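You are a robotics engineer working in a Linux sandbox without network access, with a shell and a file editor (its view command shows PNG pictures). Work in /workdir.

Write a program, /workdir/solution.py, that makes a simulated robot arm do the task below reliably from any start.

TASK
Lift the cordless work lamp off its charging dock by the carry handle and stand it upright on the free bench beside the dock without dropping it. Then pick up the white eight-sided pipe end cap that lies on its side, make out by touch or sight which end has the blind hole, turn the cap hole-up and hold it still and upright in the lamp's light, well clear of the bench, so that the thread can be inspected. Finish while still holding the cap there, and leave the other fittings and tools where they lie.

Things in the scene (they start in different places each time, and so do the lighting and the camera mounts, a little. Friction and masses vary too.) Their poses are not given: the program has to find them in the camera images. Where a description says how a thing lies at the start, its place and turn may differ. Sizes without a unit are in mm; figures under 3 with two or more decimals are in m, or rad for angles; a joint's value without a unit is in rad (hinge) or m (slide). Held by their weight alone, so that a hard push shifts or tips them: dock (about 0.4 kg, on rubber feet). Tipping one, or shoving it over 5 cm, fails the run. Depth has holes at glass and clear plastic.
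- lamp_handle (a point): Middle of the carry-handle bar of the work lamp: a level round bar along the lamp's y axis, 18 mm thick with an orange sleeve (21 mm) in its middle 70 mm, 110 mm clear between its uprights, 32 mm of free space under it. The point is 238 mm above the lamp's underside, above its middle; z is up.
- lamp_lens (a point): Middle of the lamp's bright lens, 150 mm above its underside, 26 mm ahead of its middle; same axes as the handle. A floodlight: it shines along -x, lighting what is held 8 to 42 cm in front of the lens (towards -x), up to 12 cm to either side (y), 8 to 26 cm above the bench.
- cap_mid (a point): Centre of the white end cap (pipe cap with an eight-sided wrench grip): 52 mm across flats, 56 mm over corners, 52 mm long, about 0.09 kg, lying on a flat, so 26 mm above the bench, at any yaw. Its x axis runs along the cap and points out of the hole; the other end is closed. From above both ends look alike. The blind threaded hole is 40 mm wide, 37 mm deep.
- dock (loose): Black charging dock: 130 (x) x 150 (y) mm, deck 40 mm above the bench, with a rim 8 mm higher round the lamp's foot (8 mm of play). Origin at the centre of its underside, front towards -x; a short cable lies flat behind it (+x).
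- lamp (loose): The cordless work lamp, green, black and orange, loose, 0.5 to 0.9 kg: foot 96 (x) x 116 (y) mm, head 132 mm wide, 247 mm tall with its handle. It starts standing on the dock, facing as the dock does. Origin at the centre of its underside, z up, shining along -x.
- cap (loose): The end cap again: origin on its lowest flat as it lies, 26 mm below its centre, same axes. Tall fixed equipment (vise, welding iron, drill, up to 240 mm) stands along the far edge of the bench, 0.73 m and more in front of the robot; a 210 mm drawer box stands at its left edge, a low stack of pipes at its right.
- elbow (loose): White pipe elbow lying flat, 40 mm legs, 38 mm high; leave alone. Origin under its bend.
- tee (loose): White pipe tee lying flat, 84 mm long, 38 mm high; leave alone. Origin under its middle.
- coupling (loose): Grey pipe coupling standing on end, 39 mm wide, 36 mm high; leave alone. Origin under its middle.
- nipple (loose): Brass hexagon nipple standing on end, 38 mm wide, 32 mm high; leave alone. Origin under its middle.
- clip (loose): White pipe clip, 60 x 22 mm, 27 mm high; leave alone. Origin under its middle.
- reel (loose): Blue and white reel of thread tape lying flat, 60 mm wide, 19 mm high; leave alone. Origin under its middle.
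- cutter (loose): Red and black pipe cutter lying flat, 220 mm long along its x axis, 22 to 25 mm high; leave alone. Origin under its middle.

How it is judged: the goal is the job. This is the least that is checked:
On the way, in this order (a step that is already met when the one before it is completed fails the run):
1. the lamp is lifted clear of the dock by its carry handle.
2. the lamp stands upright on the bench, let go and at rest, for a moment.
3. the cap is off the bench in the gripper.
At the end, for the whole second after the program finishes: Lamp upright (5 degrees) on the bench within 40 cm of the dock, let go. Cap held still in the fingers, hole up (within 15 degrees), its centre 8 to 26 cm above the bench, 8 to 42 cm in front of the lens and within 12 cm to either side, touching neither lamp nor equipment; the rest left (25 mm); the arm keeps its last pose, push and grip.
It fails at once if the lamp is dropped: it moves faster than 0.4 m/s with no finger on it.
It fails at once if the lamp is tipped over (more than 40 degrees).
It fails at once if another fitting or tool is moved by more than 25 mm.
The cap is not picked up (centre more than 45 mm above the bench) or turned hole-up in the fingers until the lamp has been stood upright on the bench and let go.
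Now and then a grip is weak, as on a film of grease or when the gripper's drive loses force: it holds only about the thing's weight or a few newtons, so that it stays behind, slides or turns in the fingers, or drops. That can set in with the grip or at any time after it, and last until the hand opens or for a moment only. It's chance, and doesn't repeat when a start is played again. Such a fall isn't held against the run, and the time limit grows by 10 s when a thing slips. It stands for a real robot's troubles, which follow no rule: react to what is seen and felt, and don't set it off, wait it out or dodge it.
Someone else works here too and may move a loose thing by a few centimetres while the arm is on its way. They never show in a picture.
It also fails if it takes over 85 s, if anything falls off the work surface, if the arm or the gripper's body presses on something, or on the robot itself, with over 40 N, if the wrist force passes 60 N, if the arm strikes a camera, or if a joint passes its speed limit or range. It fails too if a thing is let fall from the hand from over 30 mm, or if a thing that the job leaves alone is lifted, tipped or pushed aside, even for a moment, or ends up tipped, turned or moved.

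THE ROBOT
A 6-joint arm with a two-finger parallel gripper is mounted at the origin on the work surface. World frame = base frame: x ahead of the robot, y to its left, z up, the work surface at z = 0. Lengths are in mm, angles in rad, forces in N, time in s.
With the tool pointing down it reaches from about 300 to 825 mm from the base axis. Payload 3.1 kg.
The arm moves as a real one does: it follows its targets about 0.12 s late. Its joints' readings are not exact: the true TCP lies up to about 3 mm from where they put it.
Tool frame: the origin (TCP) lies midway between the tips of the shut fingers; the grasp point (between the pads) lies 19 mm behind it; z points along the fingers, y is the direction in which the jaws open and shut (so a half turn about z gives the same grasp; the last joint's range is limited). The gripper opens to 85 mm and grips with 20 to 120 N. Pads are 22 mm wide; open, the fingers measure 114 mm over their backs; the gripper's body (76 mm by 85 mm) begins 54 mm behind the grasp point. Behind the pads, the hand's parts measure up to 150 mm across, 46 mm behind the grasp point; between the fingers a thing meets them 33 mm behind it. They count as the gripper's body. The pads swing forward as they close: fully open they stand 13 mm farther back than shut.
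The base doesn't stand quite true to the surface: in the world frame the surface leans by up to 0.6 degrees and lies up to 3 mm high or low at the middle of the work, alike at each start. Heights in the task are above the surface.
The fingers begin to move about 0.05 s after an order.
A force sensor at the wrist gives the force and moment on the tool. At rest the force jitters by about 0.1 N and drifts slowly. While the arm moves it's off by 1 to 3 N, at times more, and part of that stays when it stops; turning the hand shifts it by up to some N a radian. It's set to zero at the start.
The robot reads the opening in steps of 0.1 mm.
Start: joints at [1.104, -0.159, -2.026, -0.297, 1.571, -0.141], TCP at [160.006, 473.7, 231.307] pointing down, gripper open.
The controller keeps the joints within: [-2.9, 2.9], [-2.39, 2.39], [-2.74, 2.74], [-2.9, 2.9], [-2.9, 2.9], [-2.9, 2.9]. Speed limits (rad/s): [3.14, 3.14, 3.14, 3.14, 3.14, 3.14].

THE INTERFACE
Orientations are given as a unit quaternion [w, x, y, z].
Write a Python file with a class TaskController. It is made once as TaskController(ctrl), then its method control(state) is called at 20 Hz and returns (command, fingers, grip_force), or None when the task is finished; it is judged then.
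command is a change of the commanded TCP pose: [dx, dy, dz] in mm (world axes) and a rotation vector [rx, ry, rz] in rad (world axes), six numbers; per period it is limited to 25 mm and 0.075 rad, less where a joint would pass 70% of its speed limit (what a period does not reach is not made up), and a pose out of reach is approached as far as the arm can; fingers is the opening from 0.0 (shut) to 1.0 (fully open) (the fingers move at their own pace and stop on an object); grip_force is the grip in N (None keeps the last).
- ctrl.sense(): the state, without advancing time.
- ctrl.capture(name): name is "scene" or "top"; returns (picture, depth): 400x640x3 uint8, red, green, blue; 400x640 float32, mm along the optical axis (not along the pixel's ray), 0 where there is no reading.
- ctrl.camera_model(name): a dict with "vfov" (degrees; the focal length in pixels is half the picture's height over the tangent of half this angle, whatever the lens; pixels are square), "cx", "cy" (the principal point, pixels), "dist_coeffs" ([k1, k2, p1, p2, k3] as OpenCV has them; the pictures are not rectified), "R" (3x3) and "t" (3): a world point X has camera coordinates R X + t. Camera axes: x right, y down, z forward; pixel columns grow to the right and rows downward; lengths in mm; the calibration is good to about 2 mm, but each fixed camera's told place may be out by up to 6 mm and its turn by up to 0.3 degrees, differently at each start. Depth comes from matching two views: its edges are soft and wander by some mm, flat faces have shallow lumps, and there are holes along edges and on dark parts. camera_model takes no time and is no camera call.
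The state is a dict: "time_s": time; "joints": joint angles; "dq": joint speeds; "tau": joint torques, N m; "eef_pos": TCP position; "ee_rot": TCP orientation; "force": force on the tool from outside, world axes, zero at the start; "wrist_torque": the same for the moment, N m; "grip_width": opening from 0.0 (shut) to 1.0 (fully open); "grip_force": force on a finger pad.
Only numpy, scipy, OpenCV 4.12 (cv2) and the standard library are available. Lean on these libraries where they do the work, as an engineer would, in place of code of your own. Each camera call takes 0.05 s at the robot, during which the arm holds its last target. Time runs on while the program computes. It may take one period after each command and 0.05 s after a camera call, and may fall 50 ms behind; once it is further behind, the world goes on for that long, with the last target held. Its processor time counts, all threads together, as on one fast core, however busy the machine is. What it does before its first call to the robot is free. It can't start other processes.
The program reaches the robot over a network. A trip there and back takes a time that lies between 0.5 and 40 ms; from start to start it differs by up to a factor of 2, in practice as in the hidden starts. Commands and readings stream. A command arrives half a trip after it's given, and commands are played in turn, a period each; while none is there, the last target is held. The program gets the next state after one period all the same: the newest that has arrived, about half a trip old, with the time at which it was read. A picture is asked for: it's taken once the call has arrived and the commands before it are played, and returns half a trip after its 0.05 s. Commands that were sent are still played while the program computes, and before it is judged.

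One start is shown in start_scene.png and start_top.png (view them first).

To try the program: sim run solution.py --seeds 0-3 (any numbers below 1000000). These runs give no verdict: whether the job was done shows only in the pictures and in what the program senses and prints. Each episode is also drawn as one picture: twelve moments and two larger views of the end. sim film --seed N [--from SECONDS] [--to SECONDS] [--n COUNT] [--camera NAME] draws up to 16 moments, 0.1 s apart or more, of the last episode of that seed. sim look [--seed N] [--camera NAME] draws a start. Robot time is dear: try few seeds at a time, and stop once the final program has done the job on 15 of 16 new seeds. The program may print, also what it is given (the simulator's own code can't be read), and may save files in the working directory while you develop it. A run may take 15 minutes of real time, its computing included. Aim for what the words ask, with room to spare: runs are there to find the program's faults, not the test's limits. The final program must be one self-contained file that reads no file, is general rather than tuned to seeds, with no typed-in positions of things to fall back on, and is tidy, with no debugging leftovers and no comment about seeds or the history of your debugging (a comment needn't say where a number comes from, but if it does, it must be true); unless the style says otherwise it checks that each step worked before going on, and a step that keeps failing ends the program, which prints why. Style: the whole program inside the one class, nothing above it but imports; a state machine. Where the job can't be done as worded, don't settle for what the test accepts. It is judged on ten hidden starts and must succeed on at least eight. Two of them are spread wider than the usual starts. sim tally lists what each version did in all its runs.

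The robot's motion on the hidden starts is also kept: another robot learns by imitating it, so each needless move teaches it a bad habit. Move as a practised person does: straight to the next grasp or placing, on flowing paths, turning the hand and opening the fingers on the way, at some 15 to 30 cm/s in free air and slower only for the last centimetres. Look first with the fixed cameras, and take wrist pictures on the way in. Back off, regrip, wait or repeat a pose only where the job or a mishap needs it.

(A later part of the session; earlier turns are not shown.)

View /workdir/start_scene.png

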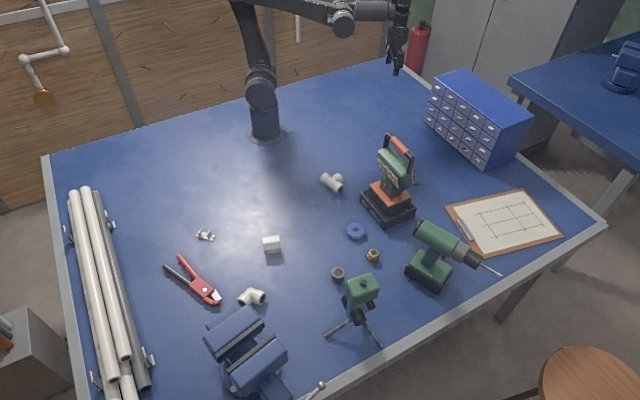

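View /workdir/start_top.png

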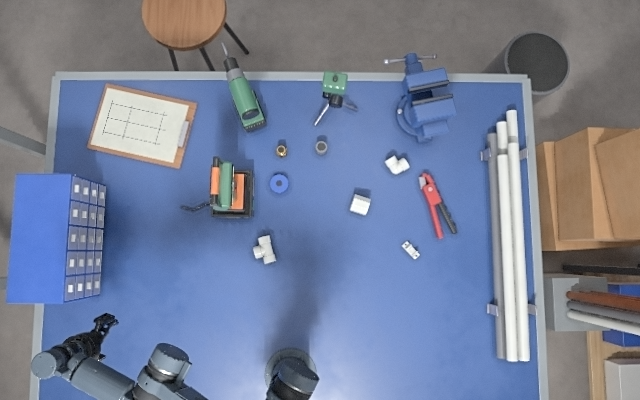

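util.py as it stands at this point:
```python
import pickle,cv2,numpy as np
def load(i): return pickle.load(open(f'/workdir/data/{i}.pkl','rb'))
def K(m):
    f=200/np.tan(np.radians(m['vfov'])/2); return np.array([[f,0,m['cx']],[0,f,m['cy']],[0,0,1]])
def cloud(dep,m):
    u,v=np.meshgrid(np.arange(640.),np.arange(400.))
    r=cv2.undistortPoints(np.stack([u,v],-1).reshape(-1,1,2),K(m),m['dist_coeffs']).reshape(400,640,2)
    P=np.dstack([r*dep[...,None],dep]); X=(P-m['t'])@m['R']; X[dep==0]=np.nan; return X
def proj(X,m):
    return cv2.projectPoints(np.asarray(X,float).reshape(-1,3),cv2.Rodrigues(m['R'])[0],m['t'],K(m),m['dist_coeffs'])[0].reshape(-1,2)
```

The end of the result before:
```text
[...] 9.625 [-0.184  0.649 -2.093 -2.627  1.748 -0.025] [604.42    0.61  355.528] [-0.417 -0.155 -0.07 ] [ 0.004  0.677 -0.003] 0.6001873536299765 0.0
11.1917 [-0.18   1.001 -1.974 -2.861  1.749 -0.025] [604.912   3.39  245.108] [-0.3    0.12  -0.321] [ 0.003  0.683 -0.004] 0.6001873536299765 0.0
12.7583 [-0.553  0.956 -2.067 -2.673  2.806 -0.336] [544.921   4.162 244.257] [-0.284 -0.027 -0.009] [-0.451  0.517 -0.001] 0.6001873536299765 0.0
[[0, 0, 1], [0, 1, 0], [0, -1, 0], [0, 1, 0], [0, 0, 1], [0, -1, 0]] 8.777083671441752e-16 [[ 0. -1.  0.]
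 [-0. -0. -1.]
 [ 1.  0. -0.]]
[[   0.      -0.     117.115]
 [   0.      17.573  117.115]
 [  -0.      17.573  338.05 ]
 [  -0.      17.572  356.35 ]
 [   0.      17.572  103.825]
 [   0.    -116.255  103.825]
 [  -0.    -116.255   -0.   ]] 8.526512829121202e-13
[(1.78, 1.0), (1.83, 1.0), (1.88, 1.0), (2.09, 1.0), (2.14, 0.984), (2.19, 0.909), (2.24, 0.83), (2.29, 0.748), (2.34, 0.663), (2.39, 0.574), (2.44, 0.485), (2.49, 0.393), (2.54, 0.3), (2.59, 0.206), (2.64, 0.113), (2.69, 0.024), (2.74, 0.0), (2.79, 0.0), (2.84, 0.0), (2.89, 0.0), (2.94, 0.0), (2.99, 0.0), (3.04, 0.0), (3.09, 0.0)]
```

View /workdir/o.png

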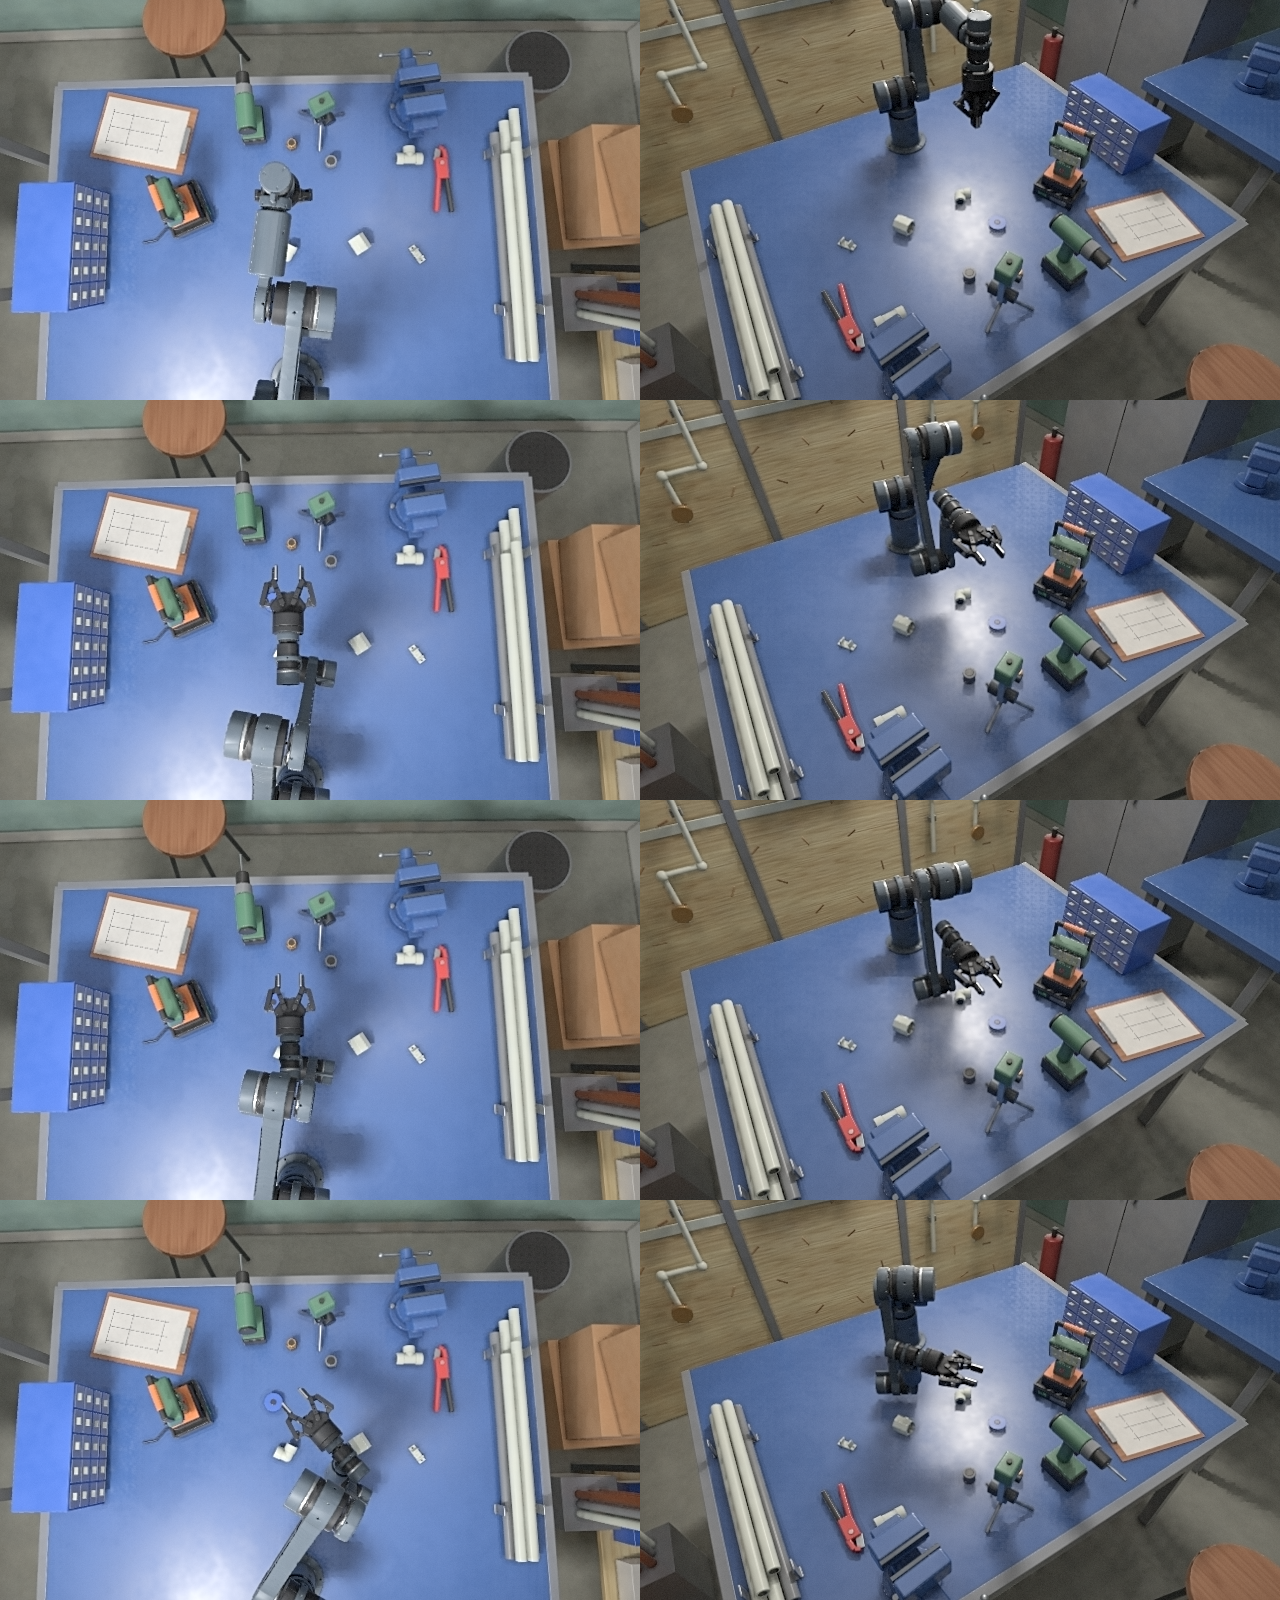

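```bash
cd /workdir; cat > v2.py <<'E'
from util import *
from scipy import ndimage as ni
np.set_printoptions(precision=2,suppress=True,linewidth=200)
rows=[];PL={'top':[],'scene':[]}
for i in range(16):
    d=load(i); row=[];cs=[]
    for n in('top','scene'):
        m=d[n+'_m']; im,dep=d[n][0]; X=cloud(dep,m)
        P=X[(abs(X[...,2])<20)&(X[...,0]>100)&(X[...,0]<750)&(abs(X[...,1])<480)]
        for t in (20,8,6):
            A=np.c_[(P[:,0]-450)/1000,P[:,1]/1000,np.ones(len(P))]; p=np.linalg.lstsq(A,P[:,2],rcond=None)[0]; P=P[abs(A@p-P[:,2])<t]
        PL[n].append(p)
        h=cv2.cvtColor(im,cv2.COLOR_RGB2HSV)
        w=(h[...,0]>3)&(h[...,0]<20)&(h[...,1]>90)&(X[...,2]>230)&(X[...,2]<320)&(X[...,0]>250)&(X[...,0]<750)
        c=np.median(X[w],0); cs+=[c,w.sum(),p]
        u,v=proj(c-[0,0,140],m)[0].round().astype(int)
        s=np.s_[v-50:v+50,u-50:u+50]
        z=cv2.applyColorMap(np.clip((np.nan_to_num(X[...,2][s],nan=-10)+10)*.8,0,255).astype('u1'),cv2.COLORMAP_TURBO)
        row+=[cv2.resize(a,None,fx=4,fy=4,interpolation=2) for a in (im[s][...,::-1],z)]
    print(i,*cs)
    rows.append(np.hstack(row))
for n in PL: print(n,np.mean(PL[n],0),np.std(PL[n],0))
cv2.imwrite('o.png',np.vstack([rows[i] for i in (0,1,9,14)]))
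log=pickle.load(open('kin.pkl','rb'))[0]
c=np.array([160.006,473.7,231.307])
for s,r in log[:90:2] if 0 else log[:90]:
    print(round(s['time_s'],3),c,s['eef_pos']-c,s['force']); c=c+r[0][:3]
E
python3 v2.py
```

View /workdir/o.png

```text
0 [637.86 200.77 285.14] 183 [-1.9  -4.18  4.24] [625.77 198.42 287.56] 47 [-1.43 -3.47  9.17]
1 [534.3  353.02 285.41] 170 [-3.5  -2.26  2.8 ] [543.94 346.05 277.24] 72 [ 0.92 -5.83 -2.98]
2 [606.63 205.96 288.27] 125 [ 1.81 -5.91  7.22] [594.8  208.99 280.76] 98 [ 2.03 -3.9  -1.88]
3 [580.61 200.65 280.  ] 175 [-2.19 -9.41  1.75] [568.16 207.17 273.47] 69 [  2.95 -10.06  -5.19]
4 [530.78 342.3  278.34] 178 [-2.29 -5.7   0.54] [522.54 341.   288.11] 65 [-4.53 -9.4   7.19]
5 [636.06 256.67 273.22] 170 [-1.85 -5.99 -5.55] [632.03 246.84 285.79] 76 [ -1.29 -10.36   8.38]
6 [525.69 372.29 283.53] 197 [-1.19 -8.26  6.05] [529.56 371.7  283.6 ] 67 [ 0.38 -5.07  2.34]
7 [611.37 307.95 279.72] 170 [ 2.73 -6.97 -0.5 ] [608.05 314.92 286.86] 62 [-2.78 -6.94  6.19]
8 [591.96 214.84 282.63] 210 [-2.6  -7.97  1.82] [593.8  216.12 270.6 ] 64 [  7.06 -11.05  -6.46]
9 [687.35 138.37 280.05] 197 [ 0.43 -6.85 -0.44] [676.63 134.44 282.6 ] 88 [ 2.83 -1.8   1.35]
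10 [650.55 165.29 284.03] 138 [-2.34 -2.49  2.24] [649.3  171.78 280.54] 52 [ 4.35 -4.13 -3.21]
11 [500.04 165.44 276.71] 155 [-3.93 -6.78 -7.71] [500.5  158.53 282.95] 86 [ 0.2  -7.14  3.7 ]
12 [576.37 269.89 281.06] 156 [ 1.6  -4.2  -0.24] [571.09 268.67 271.24] 115 [  6.18 -10.17  -6.54]
13 [632.37 306.7  293.03] 147 [ 4.77 -3.83 11.41] [619.02 310.84 276.02] 84 [ 3.47 -6.49 -1.64]
14 [533.23 364.89 285.84] 142 [-0.48 -6.1   5.94] [536.74 359.16 285.93] 81 [ 1.51 -4.13  7.05]
15 [590.05 200.74 282.41] 151 [-3.45 -3.99  1.4 ] [583.02 200.81 280.19] 95 [ 0.15 -3.74  2.22]
top [-0.9  -5.68  1.94] [2.42 1.98 4.5 ]
scene [ 1.38 -6.48  1.23] [3.01 2.85 5.2 ]
0.0 [160.01 473.7  231.31] [-2.39 -3.36 -5.26] [0. 0. 0.]
0.033 [160.55 473.43 231.77] [-2.92 -3.09 -5.71] [ 0.06 -0.08  0.08]
0.083 [162.19 472.61 233.16] [-4.58 -2.27 -7.08] [-0.    0.1  -0.09]
0.133 [164.9  471.25 235.47] [-7.27 -0.94 -9.21] [-0.18  0.13 -0.19]
0.183 [168.65 469.38 238.66] [-10.76   0.85 -11.81] [ 0.05  0.59 -0.01]
0.233 [173.4  467.   242.69] [-14.89   2.9  -14.34] [ 0.46 -0.01 -1.  ]
0.283 [179.1  464.15 247.54] [-18.02   5.06 -15.92] [-0.13 -0.14 -0.24]
0.333 [185.69 460.86 253.14] [-19.66   6.91 -17.04] [-0.87 -0.27  0.37]
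0.383 [193.09 457.16 259.43] [-21.65   8.67 -18.19] [-1.39 -0.27 -0.1 ]
0.433 [201.23 453.09 266.35] [-23.09  10.   -19.46] [-0.24 -0.   -0.04]
0.483 [210.01 448.7  273.81] [-24.84  11.19 -20.92] [-0.08  1.11  0.28]
0.533 [219.33 444.04 281.73] [-26.52  12.16 -22.49] [-1.58  1.53  0.55]
0.583 [229.1  439.15 290.04] [-28.01  13.01 -23.85] [0.03 2.08 0.37]
0.633 [239.21 434.1  298.63] [-29.24  13.75 -24.92] [-0.8   0.22 -1.39]
0.683 [249.55 428.93 307.42] [-30.18  14.35 -25.73] [-0.39  0.63 -1.21]
0.733 [260.01 423.7  316.31] [-30.84  14.79 -26.27] [-0.44  0.66 -2.3 ]
0.783 [270.46 418.47 325.19] [-31.17  15.07 -26.54] [ 0.01  0.06 -1.2 ]
0.833 [280.8  413.3  333.98] [-31.18  15.16 -26.54] [-1.18  0.02 -0.08]
0.883 [290.91 408.25 342.57] [-30.99  14.88 -25.9 ] [-0.53 -0.09 -0.46]
0.933 [300.68 403.36 350.88] [-30.53  14.48 -24.  ] [-1.02 -0.27 -0.55]
0.983 [310.01 398.7  358.81] [-29.61  14.14 -21.87] [ 0.56 -0.43  0.44]
1.033 [318.78 394.31 366.27] [-28.48  13.44 -20.52] [-0.87 -0.86  1.4 ]
1.083 [326.92 390.24 373.18] [-27.08  12.62 -19.22] [-1.2   0.18  0.62]
1.133 [334.32 386.54 379.47] [-25.29  11.65 -17.64] [-1.12  0.23 -0.47]
1.183 [340.91 383.25 385.07] [-23.12  10.46 -15.83] [-1.2  -0.35 -0.51]
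1.233 [346.61 380.4  389.92] [-20.48   8.96 -13.86] [-0.29  0.37  0.3 ]
1.283 [351.36 378.02 393.96] [-17.34   7.08 -11.72] [0.37 0.54 0.62]
1.333 [355.11 376.15 397.15] [-13.64   4.74  -9.44] [0.8  0.09 0.89]
1.383 [357.82 374.79 399.45] [-9.34  1.84 -7.03] [1.39 0.25 0.91]
1.433 [359.46 373.97 400.84] [-5.85 -0.55 -4.61] [ 1.5   0.8  -0.76]
1.483 [360.01 373.7  401.31] [-2.91 -1.87 -1.99] [0.57 0.06 0.83]
1.533 [360.01 373.7  401.31] [-0.38 -2.91 -0.08] [ 0.45 -0.48  0.58]
1.583 [360.01 373.7  401.31] [ 0.77 -3.08  0.7 ] [ 0.01  0.2  -0.06]
1.633 [360.01 373.7  401.31] [ 1.13 -2.83  0.76] [-0.11  0.18 -0.17]
1.683 [360.01 373.7  401.31] [ 1.07 -2.38  0.54] [-0.36  0.13 -0.07]
1.733 [360.01 373.7  401.31] [ 1.19 -2.2   0.33] [-0.05  0.04 -0.13]
1.783 [360.01 373.7  401.31] [ 1.19 -1.95  0.18] [-0.38  0.11 -0.04]
1.833 [360.01 373.7  401.31] [ 1.26 -1.82  0.09] [-0.19 -0.07  0.11]
1.883 [360.01 373.7  401.31] [ 1.24 -1.67  0.03] [-0.42  0.1   0.09]
2.092 [360.24 373.13 401.31] [ 0.55 -0.36 -0.07] [-0.07 -0.03 -0.14]
2.142 [360.93 371.42 401.31] [-0.33  1.54 -0.06] [-0.29  0.32 -0.06]
2.192 [362.08 368.59 401.31] [-1.46  4.37 -0.05] [-0.08  0.06 -0.03]
2.242 [363.68 364.65 401.31] [-3.09  8.33 -0.09] [-0.18  0.18 -0.16]
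2.292 [365.72 359.62 401.31] [-4.99 13.19 -0.03] [0.2  0.56 0.09]
2.342 [368.18 353.54 401.31] [-7.36 18.2   0.61] [0.   0.9  0.07]
2.392 [371.06 346.44 401.31] [-10.56  23.41   1.47] [-0.66  0.93  0.7 ]
2.442 [374.33 338.37 401.31] [-11.27  25.76   1.52] [-0.75 -0.24  0.36]
2.492 [377.98 329.38 401.31] [-11.82  27.56   0.96] [ 0.22  0.83 -0.2 ]
2.542 [381.97 319.51 401.31] [-12.57  29.55   0.67] [-0.77  0.95 -0.08]
2.592 [386.3  308.85 401.31] [-13.08  31.49   0.76] [-0.06  1.16  0.04]
2.642 [390.92 297.44 401.31] [-13.78  33.61   0.9 ] [0.29 0.63 0.5 ]
2.692 [395.82 285.36 401.31] [-14.42  35.6    1.02] [-0.3  -0.26  0.66]
2.742 [400.96 272.69 401.31] [-15.05  37.5    1.09] [-0.82 -0.12  1.82]
2.792 [406.3  259.5  401.31] [-15.6   39.2    1.16] [-0.56  0.23  1.49]
2.842 [411.83 245.87 401.31] [-16.08  40.71   1.23] [ 0.27 -0.11  0.03]
2.892 [417.5  231.89 401.31] [-16.47  42.01   1.28] [-0.68  0.92  0.24]
2.942 [423.27 217.64 401.31] [-16.76  43.08   1.34] [-0.95 -0.44  0.7 ]
2.992 [429.12 203.21 401.31] [-16.97  43.9    1.38] [-1.3   0.01 -0.28]
3.042 [435.01 188.7  401.31] [-17.06  44.48   1.41] [-0.55 -0.95 -0.53]
3.092 [440.89 174.19 401.31] [-17.06  44.81   1.43] [-0.53  0.07 -1.44]
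3.142 [446.74 159.76 401.31] [-16.96  44.88   1.46] [-0.45 -0.13  0.39]
3.192 [452.51 145.51 401.31] [-16.76  44.69   1.47] [ 0.58 -0.14 -1.25]
3.242 [458.18 131.53 401.31] [-16.48  44.25   1.46] [ 0.05  0.87 -1.28]
3.292 [463.71 117.9  401.31] [-16.54  43.41   1.36] [ 0.6   1.   -1.18]
3.342 [469.06 104.71 401.31] [-16.93  42.3    1.45] [-1.42 -0.58 -0.56]
3.392 [474.19  92.04 401.31] [-17.35  41.07   0.45] [-0.03 -0.87  0.44]
3.442 [479.09  79.96 401.31] [-17.48  39.6   -1.48] [ 0.51 -0.51  1.06]
3.492 [483.71  68.55 401.31] [-17.21  37.77  -2.11] [-0.45 -0.62 -1.08]
3.542 [488.04  57.89 401.31] [-16.72  35.55  -2.21] [-1.77 -0.38 -0.77]
3.592 [492.04  48.02 401.31] [-15.89  32.91  -2.36] [-0.36 -0.08 -1.51]
3.642 [495.68  39.03 401.31] [-14.81  29.7   -2.36] [ 0.68 -0.3  -1.72]
3.692 [498.95  30.96 401.31] [-13.65  25.85  -2.31] [-1.03 -0.36 -0.87]
3.742 [501.83  23.86 401.31] [-12.59  20.63  -2.34] [ 1.01 -4.74  0.14]
3.792 [504.3   17.78 401.31] [-11.64  18.5   -2.42] [0.72 0.55 0.07]
3.842 [506.34  12.75 401.31] [-10.52  15.31  -2.37] [-0.32  0.16 -0.5 ]
3.892 [507.93   8.81 401.31] [-9.01 12.49 -2.12] [-0.67 -0.85 -0.33]
3.942 [509.08   5.98 401.31] [-7.24  9.69 -1.6 ] [-0.95 -0.77 -1.65]
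3.992 [509.77   4.27 401.31] [-5.48  6.89 -1.17] [-0.88 -0.13 -0.08]
4.042 [510.01   3.7  401.31] [-3.79  4.03 -0.92] [-0.13  0.16  0.01]
4.092 [510.01   3.7  401.31] [-2.39  1.69 -0.8 ] [ 0.   -0.27 -0.23]
4.142 [510.01   3.7  401.31] [-1.5   0.43 -0.68] [ 0.08 -0.05  0.19]
4.192 [510.01   3.7  401.31] [-0.98 -0.02 -0.55] [-0.32 -0.17 -0.01]
4.242 [510.01   3.7  401.31] [-0.69 -0.09 -0.39] [-0.22  0.04 -0.07]
4.292 [510.01   3.7  401.31] [-0.51 -0.1  -0.27] [-0.26  0.16  0.03]
4.342 [510.01   3.7  401.31] [-0.38 -0.13 -0.19] [-0.27  0.05  0.01]
4.392 [510.01   3.7  401.31] [-0.3  -0.14 -0.16] [-0.42  0.11  0.05]
4.442 [510.01   3.7  401.31] [-0.23 -0.15 -0.13] [-0.37  0.04 -0.  ]
4.65 [510.01   3.7  401.31] [-0.08 -0.16 -0.06] [-0.35 -0.03 -0.02]
4.7 [510.01   3.7  401.31] [-0.07 -0.17 -0.05] [-0.41 -0.06 -0.19]
4.75 [510.01   3.7  401.31] [0.06 0.12 0.06] [-0.24  0.19  0.03]
```

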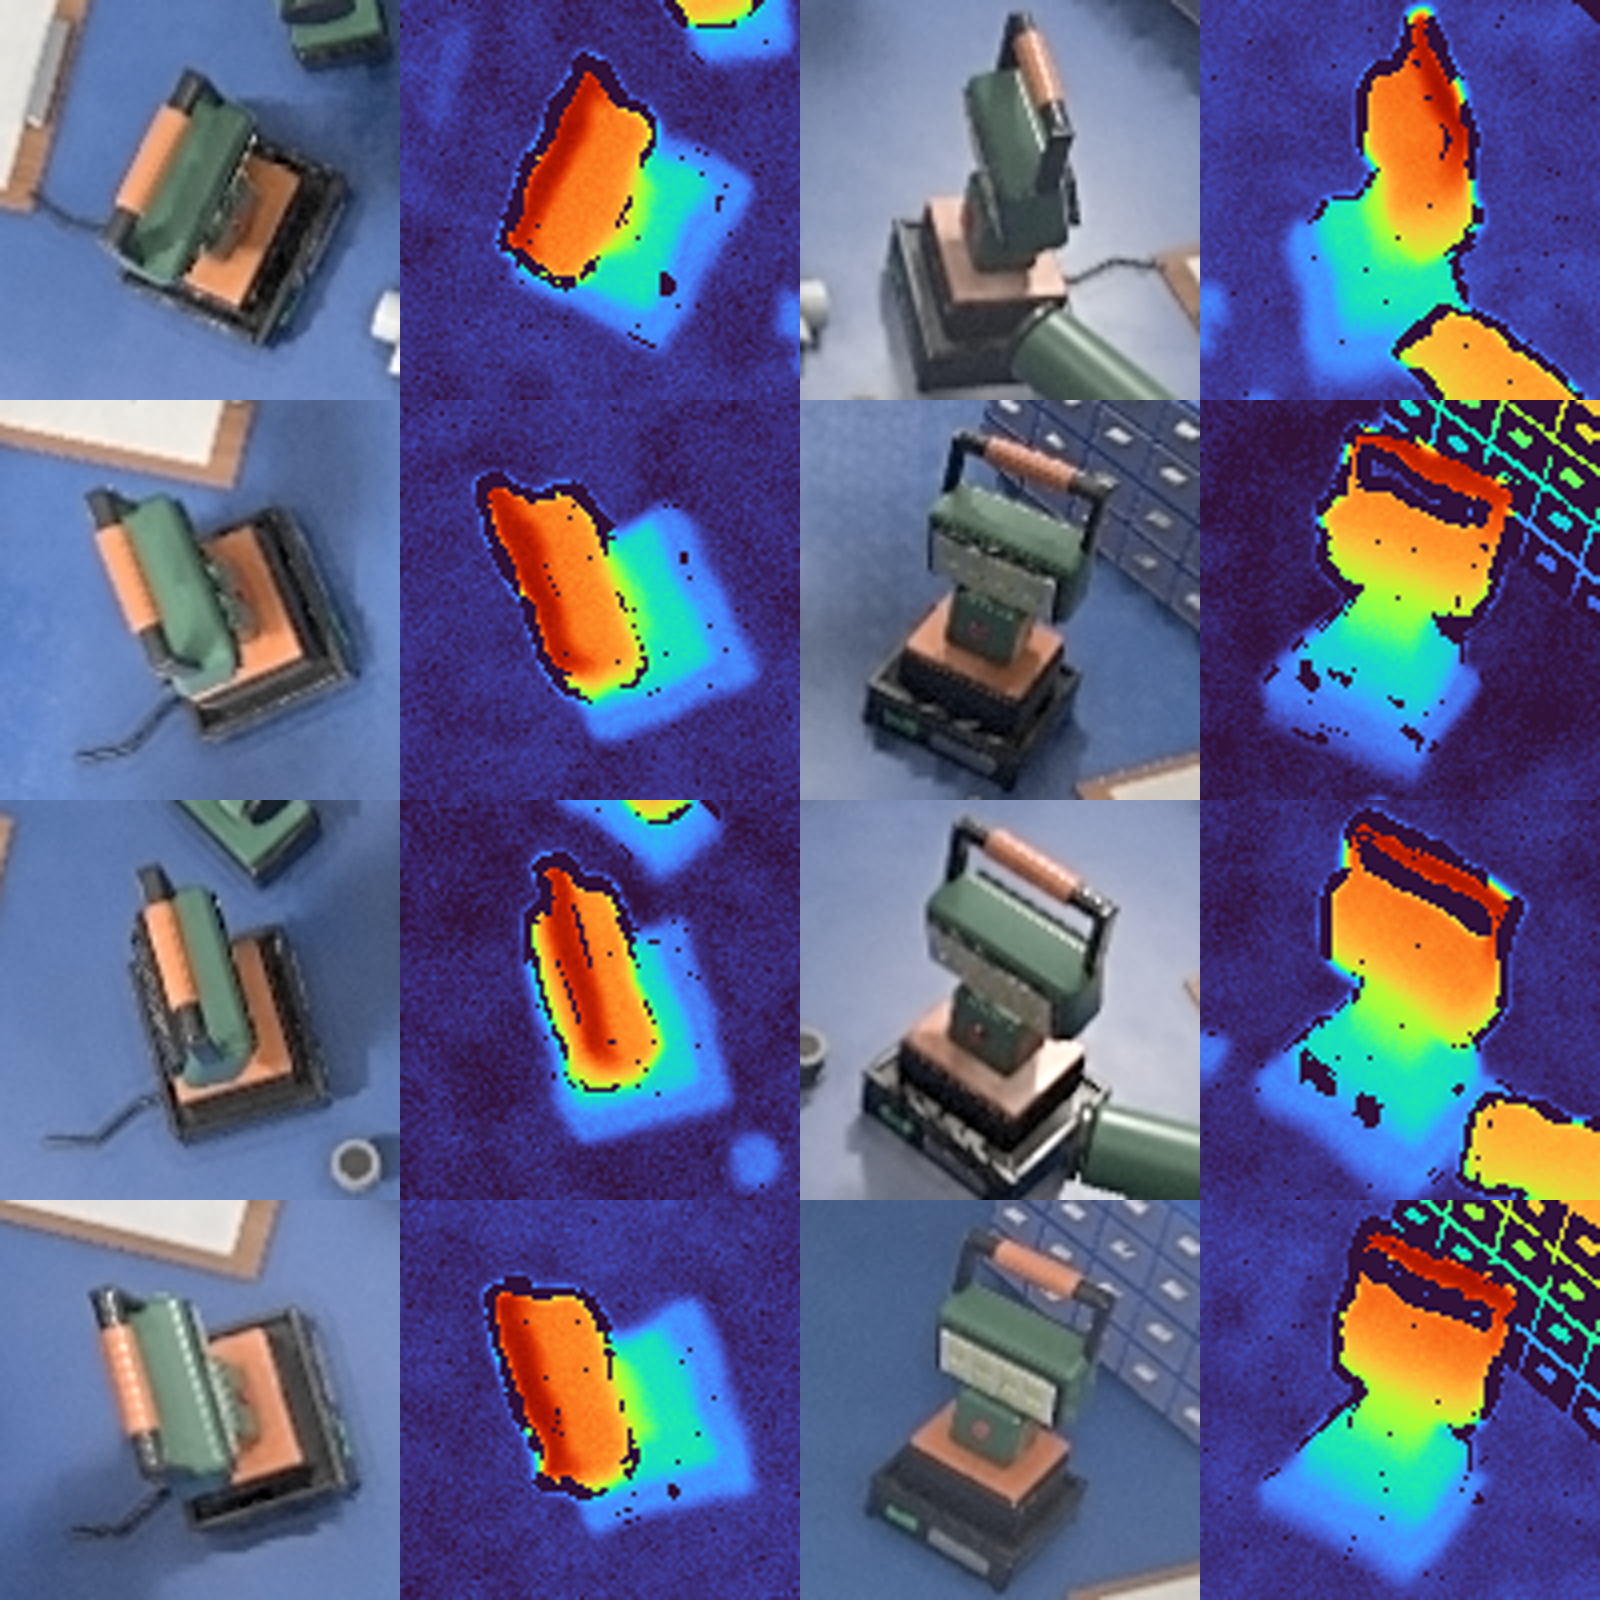

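```bash
cd /workdir; cat > v3.py <<'E'
from util import *
from scipy.spatial.transform import Rotation as R
log,pics,mt,ms=pickle.load(open('kin.pkl','rb'))
out=[]
for k in (1,4):
    s,t,sc=pics[k]; q=s['joints']
    P=np.vstack([cloud(t[1],mt).reshape(-1,3),cloud(sc[1],ms).reshape(-1,3)]);C=np.vstack([t[0].reshape(-1,3),sc[0].reshape(-1,3)])
    P=R.from_rotvec([0,0,-q[0]]).apply(np.nan_to_num(P)); ok=(P[:,2]>45)&(abs(P[:,1])<190)&(P[:,0]>-150)&(P[:,0]<650)
    P=P[ok];C=C[ok]
    im=np.full((800,1200,3),255,'u1')
    for g in range(0,1200,50): im[:,g]=220
    for g in range(0,800,50): im[g]=220
    for p,c in zip(P,C):
        cv2.circle(im,(int(p[0]+150),int(800-p[2])),1,c[::-1].tolist(),-1); cv2.circle(im,(int(1000-p[1]),int(800-p[2])),1,c[::-1].tolist(),-1)
    a=np.cumsum([q[1],-q[2],q[3]]); J=np.cumsum([[0,234.23]]+[[l*np.sin(x),l*np.cos(x)] for l,x in zip((338.05,356.35,207.65),a)],0)
    for j in J: cv2.circle(im,(int(j[0]+150),int(800-j[1])),4,(0,0,255),-1); cv2.circle(im,(1000,int(800-j[1])),4,(0,0,255),-1)
    out.append(im)
cv2.imwrite('o.png',np.vstack(out))
E
python3 v3.py
```

View /workdir/o.png

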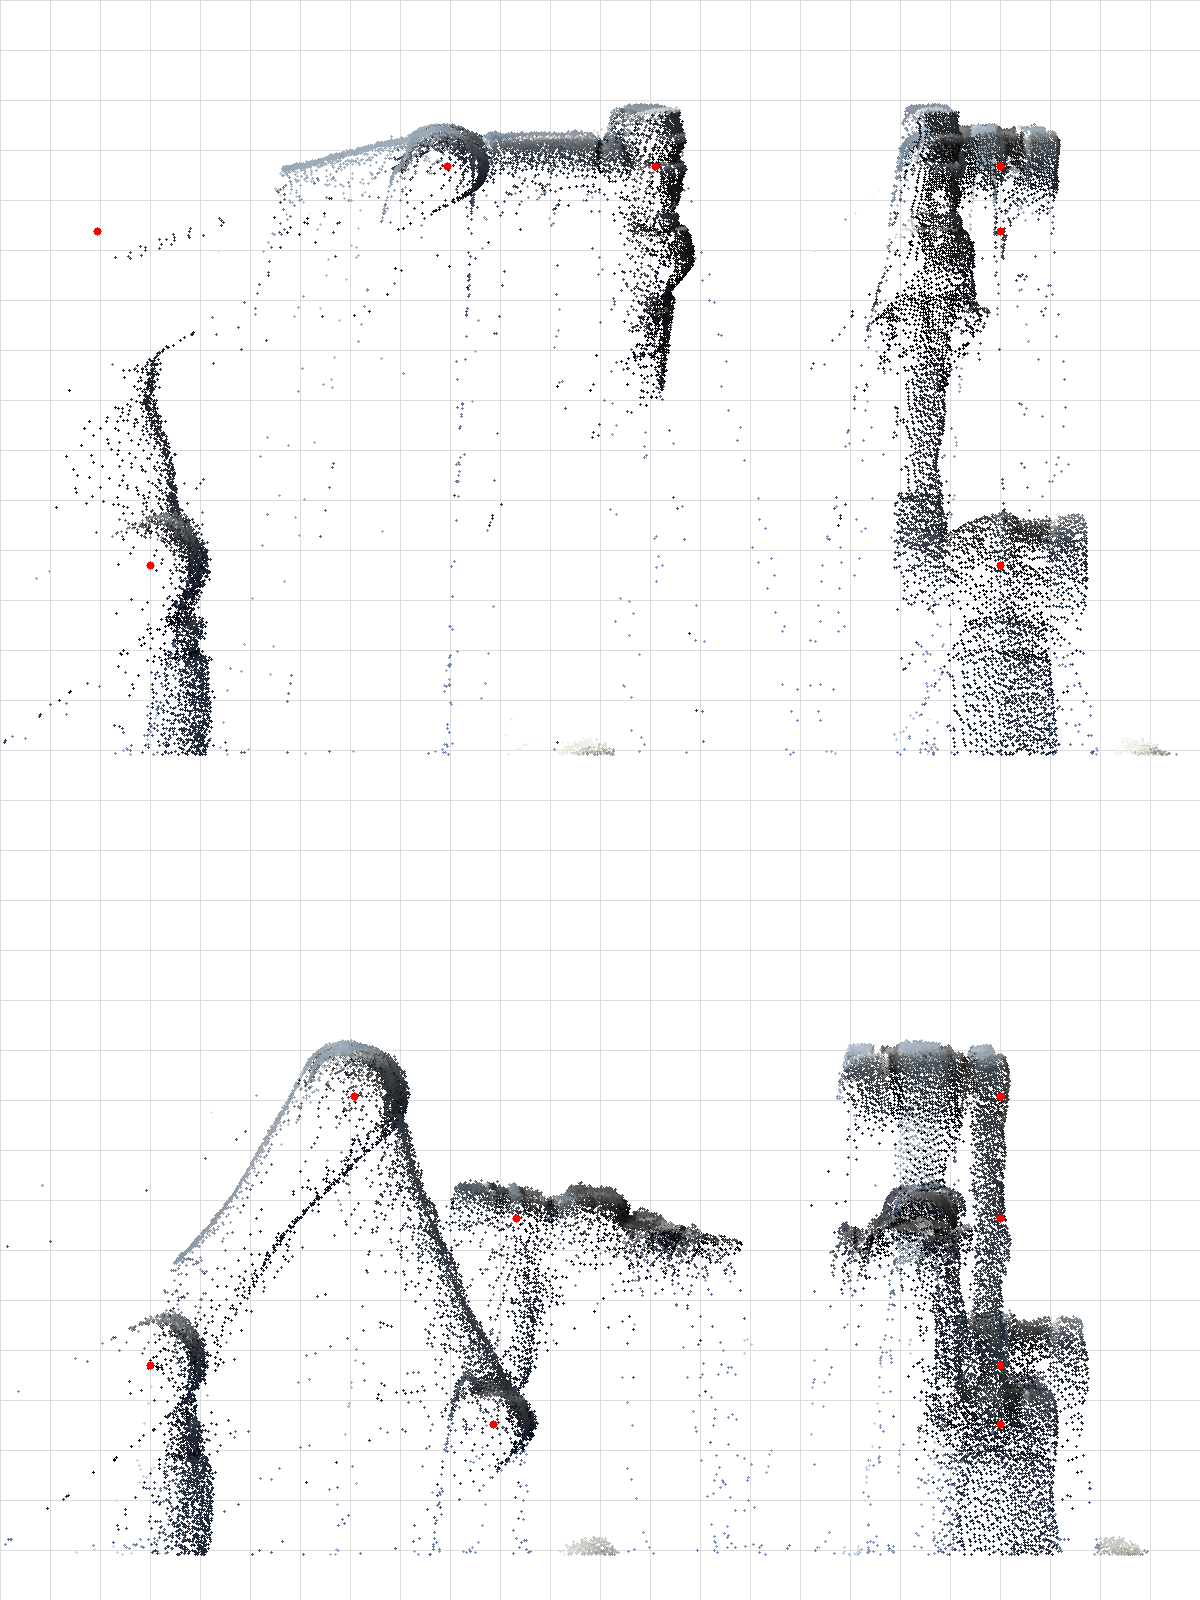

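```bash
cd /workdir; cat > per.py <<'E'
from types import SimpleNamespace
import cv2
import numpy as np
from scipy.spatial.transform import Rotation

class P:
    BENCH = np.array([0.0, -0.006, 1.5])
    def bench_z(self, p):
        return p[..., 0] * self.BENCH[0] + p[..., 1] * self.BENCH[1] + self.BENCH[2]
    def make_camera(self, m):
        f = 200 / np.tan(np.radians(m["vfov"]) / 2)
        K = np.array([[f, 0, m["cx"]], [0, f, m["cy"]], [0, 0, 1]])
        pixels = np.mgrid[:400, :640][::-1].reshape(2, -1).T.astype(np.float32)
        rays = cv2.undistortPoints(pixels[:, None], K, np.asarray(m["dist_coeffs"], float)).reshape(400, 640, 2)
        R = np.array(m["R"])
        return SimpleNamespace(K=K, dist=np.asarray(m["dist_coeffs"], float), R=R, eye=-R.T @ m["t"],
                               rays=np.dstack([rays, np.ones((400, 640), np.float32)]) @ R.astype(np.float32))
    def level_camera(self, cam, depth):
        X = (cam.eye + cam.rays[::3, ::3] * depth[::3, ::3, None]).reshape(-1, 3)
        X = X[(abs(X[:, 2]) < 25) & (abs(X[:, 0] - 425) < 325) & (abs(X[:, 1]) < 480)]
        for band in (12, 7, 6):
            A = np.c_[X[:, :2], np.ones(len(X))]
            plane = np.linalg.lstsq(A, X[:, 2], rcond=None)[0]
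            X = X[abs(A @ plane - X[:, 2]) < band]
        turn = Rotation.from_rotvec(np.cross([*-plane[:2], 1], [*-self.BENCH[:2], 1])).as_matrix()
        middle = cam.eye + turn @ (X.mean(0) - cam.eye)
        cam.eye = cam.eye - [0, 0, middle[2] - self.bench_z(middle)]
        cam.R = cam.R @ turn.T
        cam.rays = cam.rays @ turn.T.astype(np.float32)
    def project(self, cam, X):
        c = (X - cam.eye) @ cam.R.T
        u = c[..., :2] / c[..., 2:]
        return u * (1 + cam.dist[0] * (u * u).sum(-1, keepdims=True)) * cam.K[0, 0] + cam.K[:2, 2]
    def view(self, cam, rgb, depth):
        X = cam.eye.astype(np.float32) + cam.rays * depth[..., None]
        filled = np.where(depth > 0, depth, cv2.medianBlur(depth, 3))
        solid = (depth > 0) & (cv2.morphologyEx(filled, cv2.MORPH_GRADIENT, np.ones((3, 3))) < 30)
        return SimpleNamespace(cam=cam, rgb=rgb, hsv=cv2.cvtColor(rgb, cv2.COLOR_RGB2HSV), depth=depth, X=X,
                               height=X[..., 2] - self.bench_z(X), solid=solid)

    def cap_blob(self, v):
        top = v.solid & (abs(v.height - 52) < 10) & (v.hsv[..., 1] < 50) & (v.hsv[..., 2] > 90)
        n, labels, stats, _ = cv2.connectedComponentsWithStats(top.astype(np.uint8))
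        best=[]
        for k in np.flatnonzero(stats[1:, 4] >= 30) + 1:
            X = v.X[labels == k]; c = X.mean(0)
            if 200 < np.hypot(*c[:2]) < 850 and np.linalg.norm(X[:, :2] - c[:2], axis=1).max() < 50:
                best.append((len(X), c))
        return sorted(best,key=lambda b:-b[0])

    def cap_edges(self):
        a = np.pi / 4 * np.arange(8)
        flat = np.c_[np.zeros(8), np.cos(a), np.sin(a)]
        corner = 28.14 * np.c_[np.zeros(8), np.cos(a + np.pi / 8), np.sin(a + np.pi / 8)]
        x = np.array([1., 0, 0]); rows = []
        for k in range(8):
            rows += [(corner[k] + t * x, x, flat[k], flat[(k + 1) % 8]) for t in (-20, -10, 0, 10, 20)]
            side = corner[k] - corner[k - 1]
            rows += [(corner[k - 1] + t * side + 26 * e * x, side / 21.5, flat[k], e * x) for t in (.25, .75) for e in (-1, 1)]
        return np.array(rows).transpose(1, 0, 2)

    def edge_scores(self, v, centre, rots, shifts):
        """score [rot, shift]"""
        mid = self.project(v.cam, centre)
        J = (self.project(v.cam, centre + np.eye(3)) - mid)
        patch = cv2.getRectSubPix(v.rgb, (64, 64), tuple(mid), patchType=cv2.CV_32F)
        patch = np.log(cv2.resize(patch, None, fx=3, fy=3, interpolation=cv2.INTER_CUBIC).clip(0) + 30)
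        gx, gy = (cv2.Sobel(patch, -1, *d, scale=3 / 8) for d in ((1, 0), (0, 1)))
        angles = np.arange(16) * np.pi / 16
        xx,xy,yy=(gx*gx).mean(2),(gx*gy).mean(2),(gy*gy).mean(2)
        c,s=np.cos(angles).astype('f4')[:,None,None],np.sin(angles).astype('f4')[:,None,None]
        along=np.sqrt(np.maximum(c*c*xx+2*c*s*xy+s*s*yy,0))
        G=along-0.5*np.roll(along,8,0)
        G=G/(abs(G)+.12)
        pts, tan, n1, n2 = np.einsum("rij,kej->krei", rots, self.E)
        to_eye = (v.cam.eye - centre) / np.linalg.norm(v.cam.eye - centre)
        f1, f2 = n1 @ to_eye, n2 @ to_eye
        t = tan @ J
        length = np.linalg.norm(t, axis=-1)
        outline = length * (f1 * f2 <= 0)
        crease = length * (np.minimum(f1, f2) > 0)
        w = outline / outline.sum(1, keepdims=True) + 0.7 * crease / crease.sum(1, keepdims=True).clip(3)
        b = np.round(np.arctan2(t[..., 0], -t[..., 1]) / np.pi * 16).astype(int) % 16
        uv = np.rint(3 * pts @ J + 95.5).astype(int); d = np.rint(3 * shifts @ J).astype(int)
        idx = (b * 192 + uv[..., 1]) * 192 + uv[..., 0]
        return np.einsum("res,re->rs", G.ravel()[idx[..., None] + d[:, 1] * 192 + d[:, 0]], w)
E
cat > v4.py <<'E'
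from util import load
from per import *
import time
np.set_printoptions(precision=2,suppress=True,linewidth=200)
p=P(); p.E=p.cap_edges(); rows=[]; D=[]
for i in range(16):
    d=load(i); V=[]
    for n in('top','scene'):
        cam=p.make_camera(d[n+'_m']); p.level_camera(cam,d[n][0][1]); V.append(p.view(cam,*d[n][0]))
    yaws=np.radians(np.arange(0,180,3)); rots=Rotation.from_euler('z',yaws).as_matrix()
    g=np.arange(-10,10.1,1.25); sh=np.array([[a,b,0] for a in g for b in g])
    S=[];C=[];t=time.time()
    for v in V:
        b=p.cap_blob(v); c=b[0][1].astype(float); c[2]=p.bench_z(c)+26; C.append(c)
        S.append(p.edge_scores(v,c,rots,sh))
    t=time.time()-t
    k=np.argmax(S[0].max(1)+S[1].max(1)); row=[]; cs=[]
    txt=''
    for v,c,s in zip(V,C,S):
        m=s.max(1); j=s[k].argmax(); c=c+sh[j]; cs.append(c)
        txt+=f' | {m.argmax()*3} {m.max():.2f} alt {m[(np.arange(-6,7)+m.argmax()+30)%60].max():.2f} {sh[j][:2]}'
        mid=p.project(v.cam,c); im=cv2.resize(cv2.getRectSubPix(v.rgb,(32,32),tuple(mid)),None,fx=6,fy=6,interpolation=0)[...,::-1].copy()
        for u in (p.project(v.cam,c+p.E[0]@rots[k].T)-mid)*6+95.5: cv2.circle(im,tuple(u.round().astype(int).tolist()),1,(0,0,255),-1)
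        row.append(im)
        e=(v.cam.eye-c)/np.linalg.norm(v.cam.eye-c); f=e@rots[k][:,0]; sg=np.sign(f)
        a=np.arange(24)*np.pi/12
        def ring(r): 
            X=c+np.c_[np.full(24,26*sg),r*np.cos(a),r*np.sin(a)]@rots[k].T; u=p.project(v.cam,X).astype('f4')[None]
            return cv2.remap(v.rgb[...,0].astype('f4'),u,None,1)[0], cv2.remap(v.depth,u,None,0)[0]-(X-v.cam.eye)@v.cam.R[2]
        inner=np.concatenate([ring(r)[0] for r in(4,9,14)]); dd=np.concatenate([ring(r)[1] for r in(4,9,14)])
        txt+=f' f={f:.2f} in {np.percentile(inner,[10,50,90]).round()} ring {np.percentile(ring(23)[0],[20,50,80]).round()} dz {np.median(dd):.1f}' if v is V[1] else f' f={f:.2f}'
    D.append(cs[0]-cs[1])
    print(i,k*3,txt,D[-1][:2],round(t*1000)); rows.append(np.hstack(row))
print(np.mean(D,0),np.std(D,0))
cv2.imwrite('o.png',np.vstack([np.hstack(rows[i:i+4]) for i in range(0,16,4)]))
E
python3 v4.py
```

View /workdir/o.png

```text
0 6  | 6 1.07 alt 0.93 [1.25 0.  ] f=-0.06 | 3 0.78 alt 0.38 [-7.5  5. ] f=0.53 in [ 93.  98. 101.] ring [ 86. 101. 128.] dz 3.1 [ 8.82 -0.83] 54
1 30  | 33 1.01 alt 0.89 [0.   1.25] f=0.03 | 30 0.84 alt 0.50 [-10.     6.25] f=0.43 in [53. 65. 85.] ring [100. 109. 119.] dz 15.3 [0.24 4.66] 47
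2 63  | 63 1.07 alt 0.91 [0.  2.5] f=0.02 | 63 1.00 alt 0.69 [-5.  5.] f=0.04 in [157. 167. 184.] ring [118. 168. 178.] dz 20.3 [10.32 -4.48] 33
3 9  | 9 1.00 alt 0.81 [-1.25 -1.25] f=-0.10 | 9 0.91 alt 0.58 [1.25 3.75] f=0.51 in [ 73. 110. 182.] ring [140. 150. 163.] dz 19.0 [ 6.07 -3.27] 32
4 150  | 150 0.98 alt 0.86 [1.25 1.25] f=0.12 | 153 0.85 alt 0.56 [-5.  0.] f=-0.60 in [58. 67. 91.] ring [ 91. 102. 134.] dz 15.4 [4.47 1.87] 32
5 69  | 69 0.98 alt 0.84 [0.   1.25] f=0.13 | 69 1.02 alt 0.63 [-10.     8.75] f=0.07 in [133. 142. 155.] ring [109. 139. 164.] dz 28.3 [-4.43  1.97] 32
6 150  | 150 1.04 alt 0.92 [-3.75  1.25] f=0.07 | 150 0.80 alt 0.44 [-6.25  3.75] f=-0.61 in [93. 96. 97.] ring [ 85. 102. 120.] dz -0.9 [-2.85  2.32] 35
7 90  | 90 0.97 alt 0.82 [ 2.5 -2.5] f=0.14 | 87 0.92 alt 0.58 [-8.75  2.5 ] f=-0.18 in [132. 149. 165.] ring [109. 134. 189.] dz 7.1 [-0.25 -6.47] 33
8 105  | 105 1.00 alt 0.90 [ 1.25 -2.5 ] f=0.15 | 102 1.00 alt 0.57 [-8.75  3.75] f=-0.32 in [100. 121. 197.] ring [155. 169. 184.] dz 3.3 [ 8.33 -6.42] 35
9 27  | 27 0.99 alt 0.85 [-1.25  2.5 ] f=0.08 | 27 0.90 alt 0.44 [-6.25  2.5 ] f=0.52 in [125. 134. 137.] ring [106. 138. 155.] dz 0.2 [11.82  2.84] 35
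10 126  | 126 1.02 alt 0.90 [-1.25  0.  ] f=0.07 | 126 0.71 alt 0.48 [-7.5  2.5] f=-0.53 in [ 78.  96. 135.] ring [100. 116. 130.] dz 16.5 [ 7.26 -8.94] 35
11 150  | 150 0.99 alt 0.85 [-1.25 -6.25] f=0.15 | 153 0.84 alt 0.56 [-3.75  3.75] f=-0.56 in [ 67.  81. 116.] ring [ 93.  99. 151.] dz 15.6 [4.31 3.7 ] 37
12 6  | 3 0.89 alt 0.77 [3.75 2.5 ] f=-0.16 | 6 0.89 alt 0.62 [0.   3.75] f=0.47 in [42. 57. 84.] ring [ 98. 111. 132.] dz 21.5 [ 2.19 -1.  ] 52
13 141  | 141 1.09 alt 0.96 [2.5 2.5] f=0.01 | 141 0.96 alt 0.65 [-6.25  3.75] f=-0.65 in [ 95.  99. 101.] ring [ 81. 109. 149.] dz -4.6 [ 7.19 -1.83] 36
14 24  | 21 1.00 alt 0.89 [-2.5  0. ] f=0.01 | 24 0.89 alt 0.46 [-7.5  7.5] f=0.46 in [157. 161. 162.] ring [133. 155. 173.] dz -2.1 [-0.56  2.31] 39
15 141  | 141 1.03 alt 0.93 [-2.5  2.5] f=0.06 | 141 0.97 alt 0.52 [-10.     6.25] f=-0.63 in [187. 191. 195.] ring [170. 190. 208.] dz -7.7 [ 4.01 -0.41] 32
[ 4.18 -0.87 -0.02] [4.62 3.94 0.03]
```

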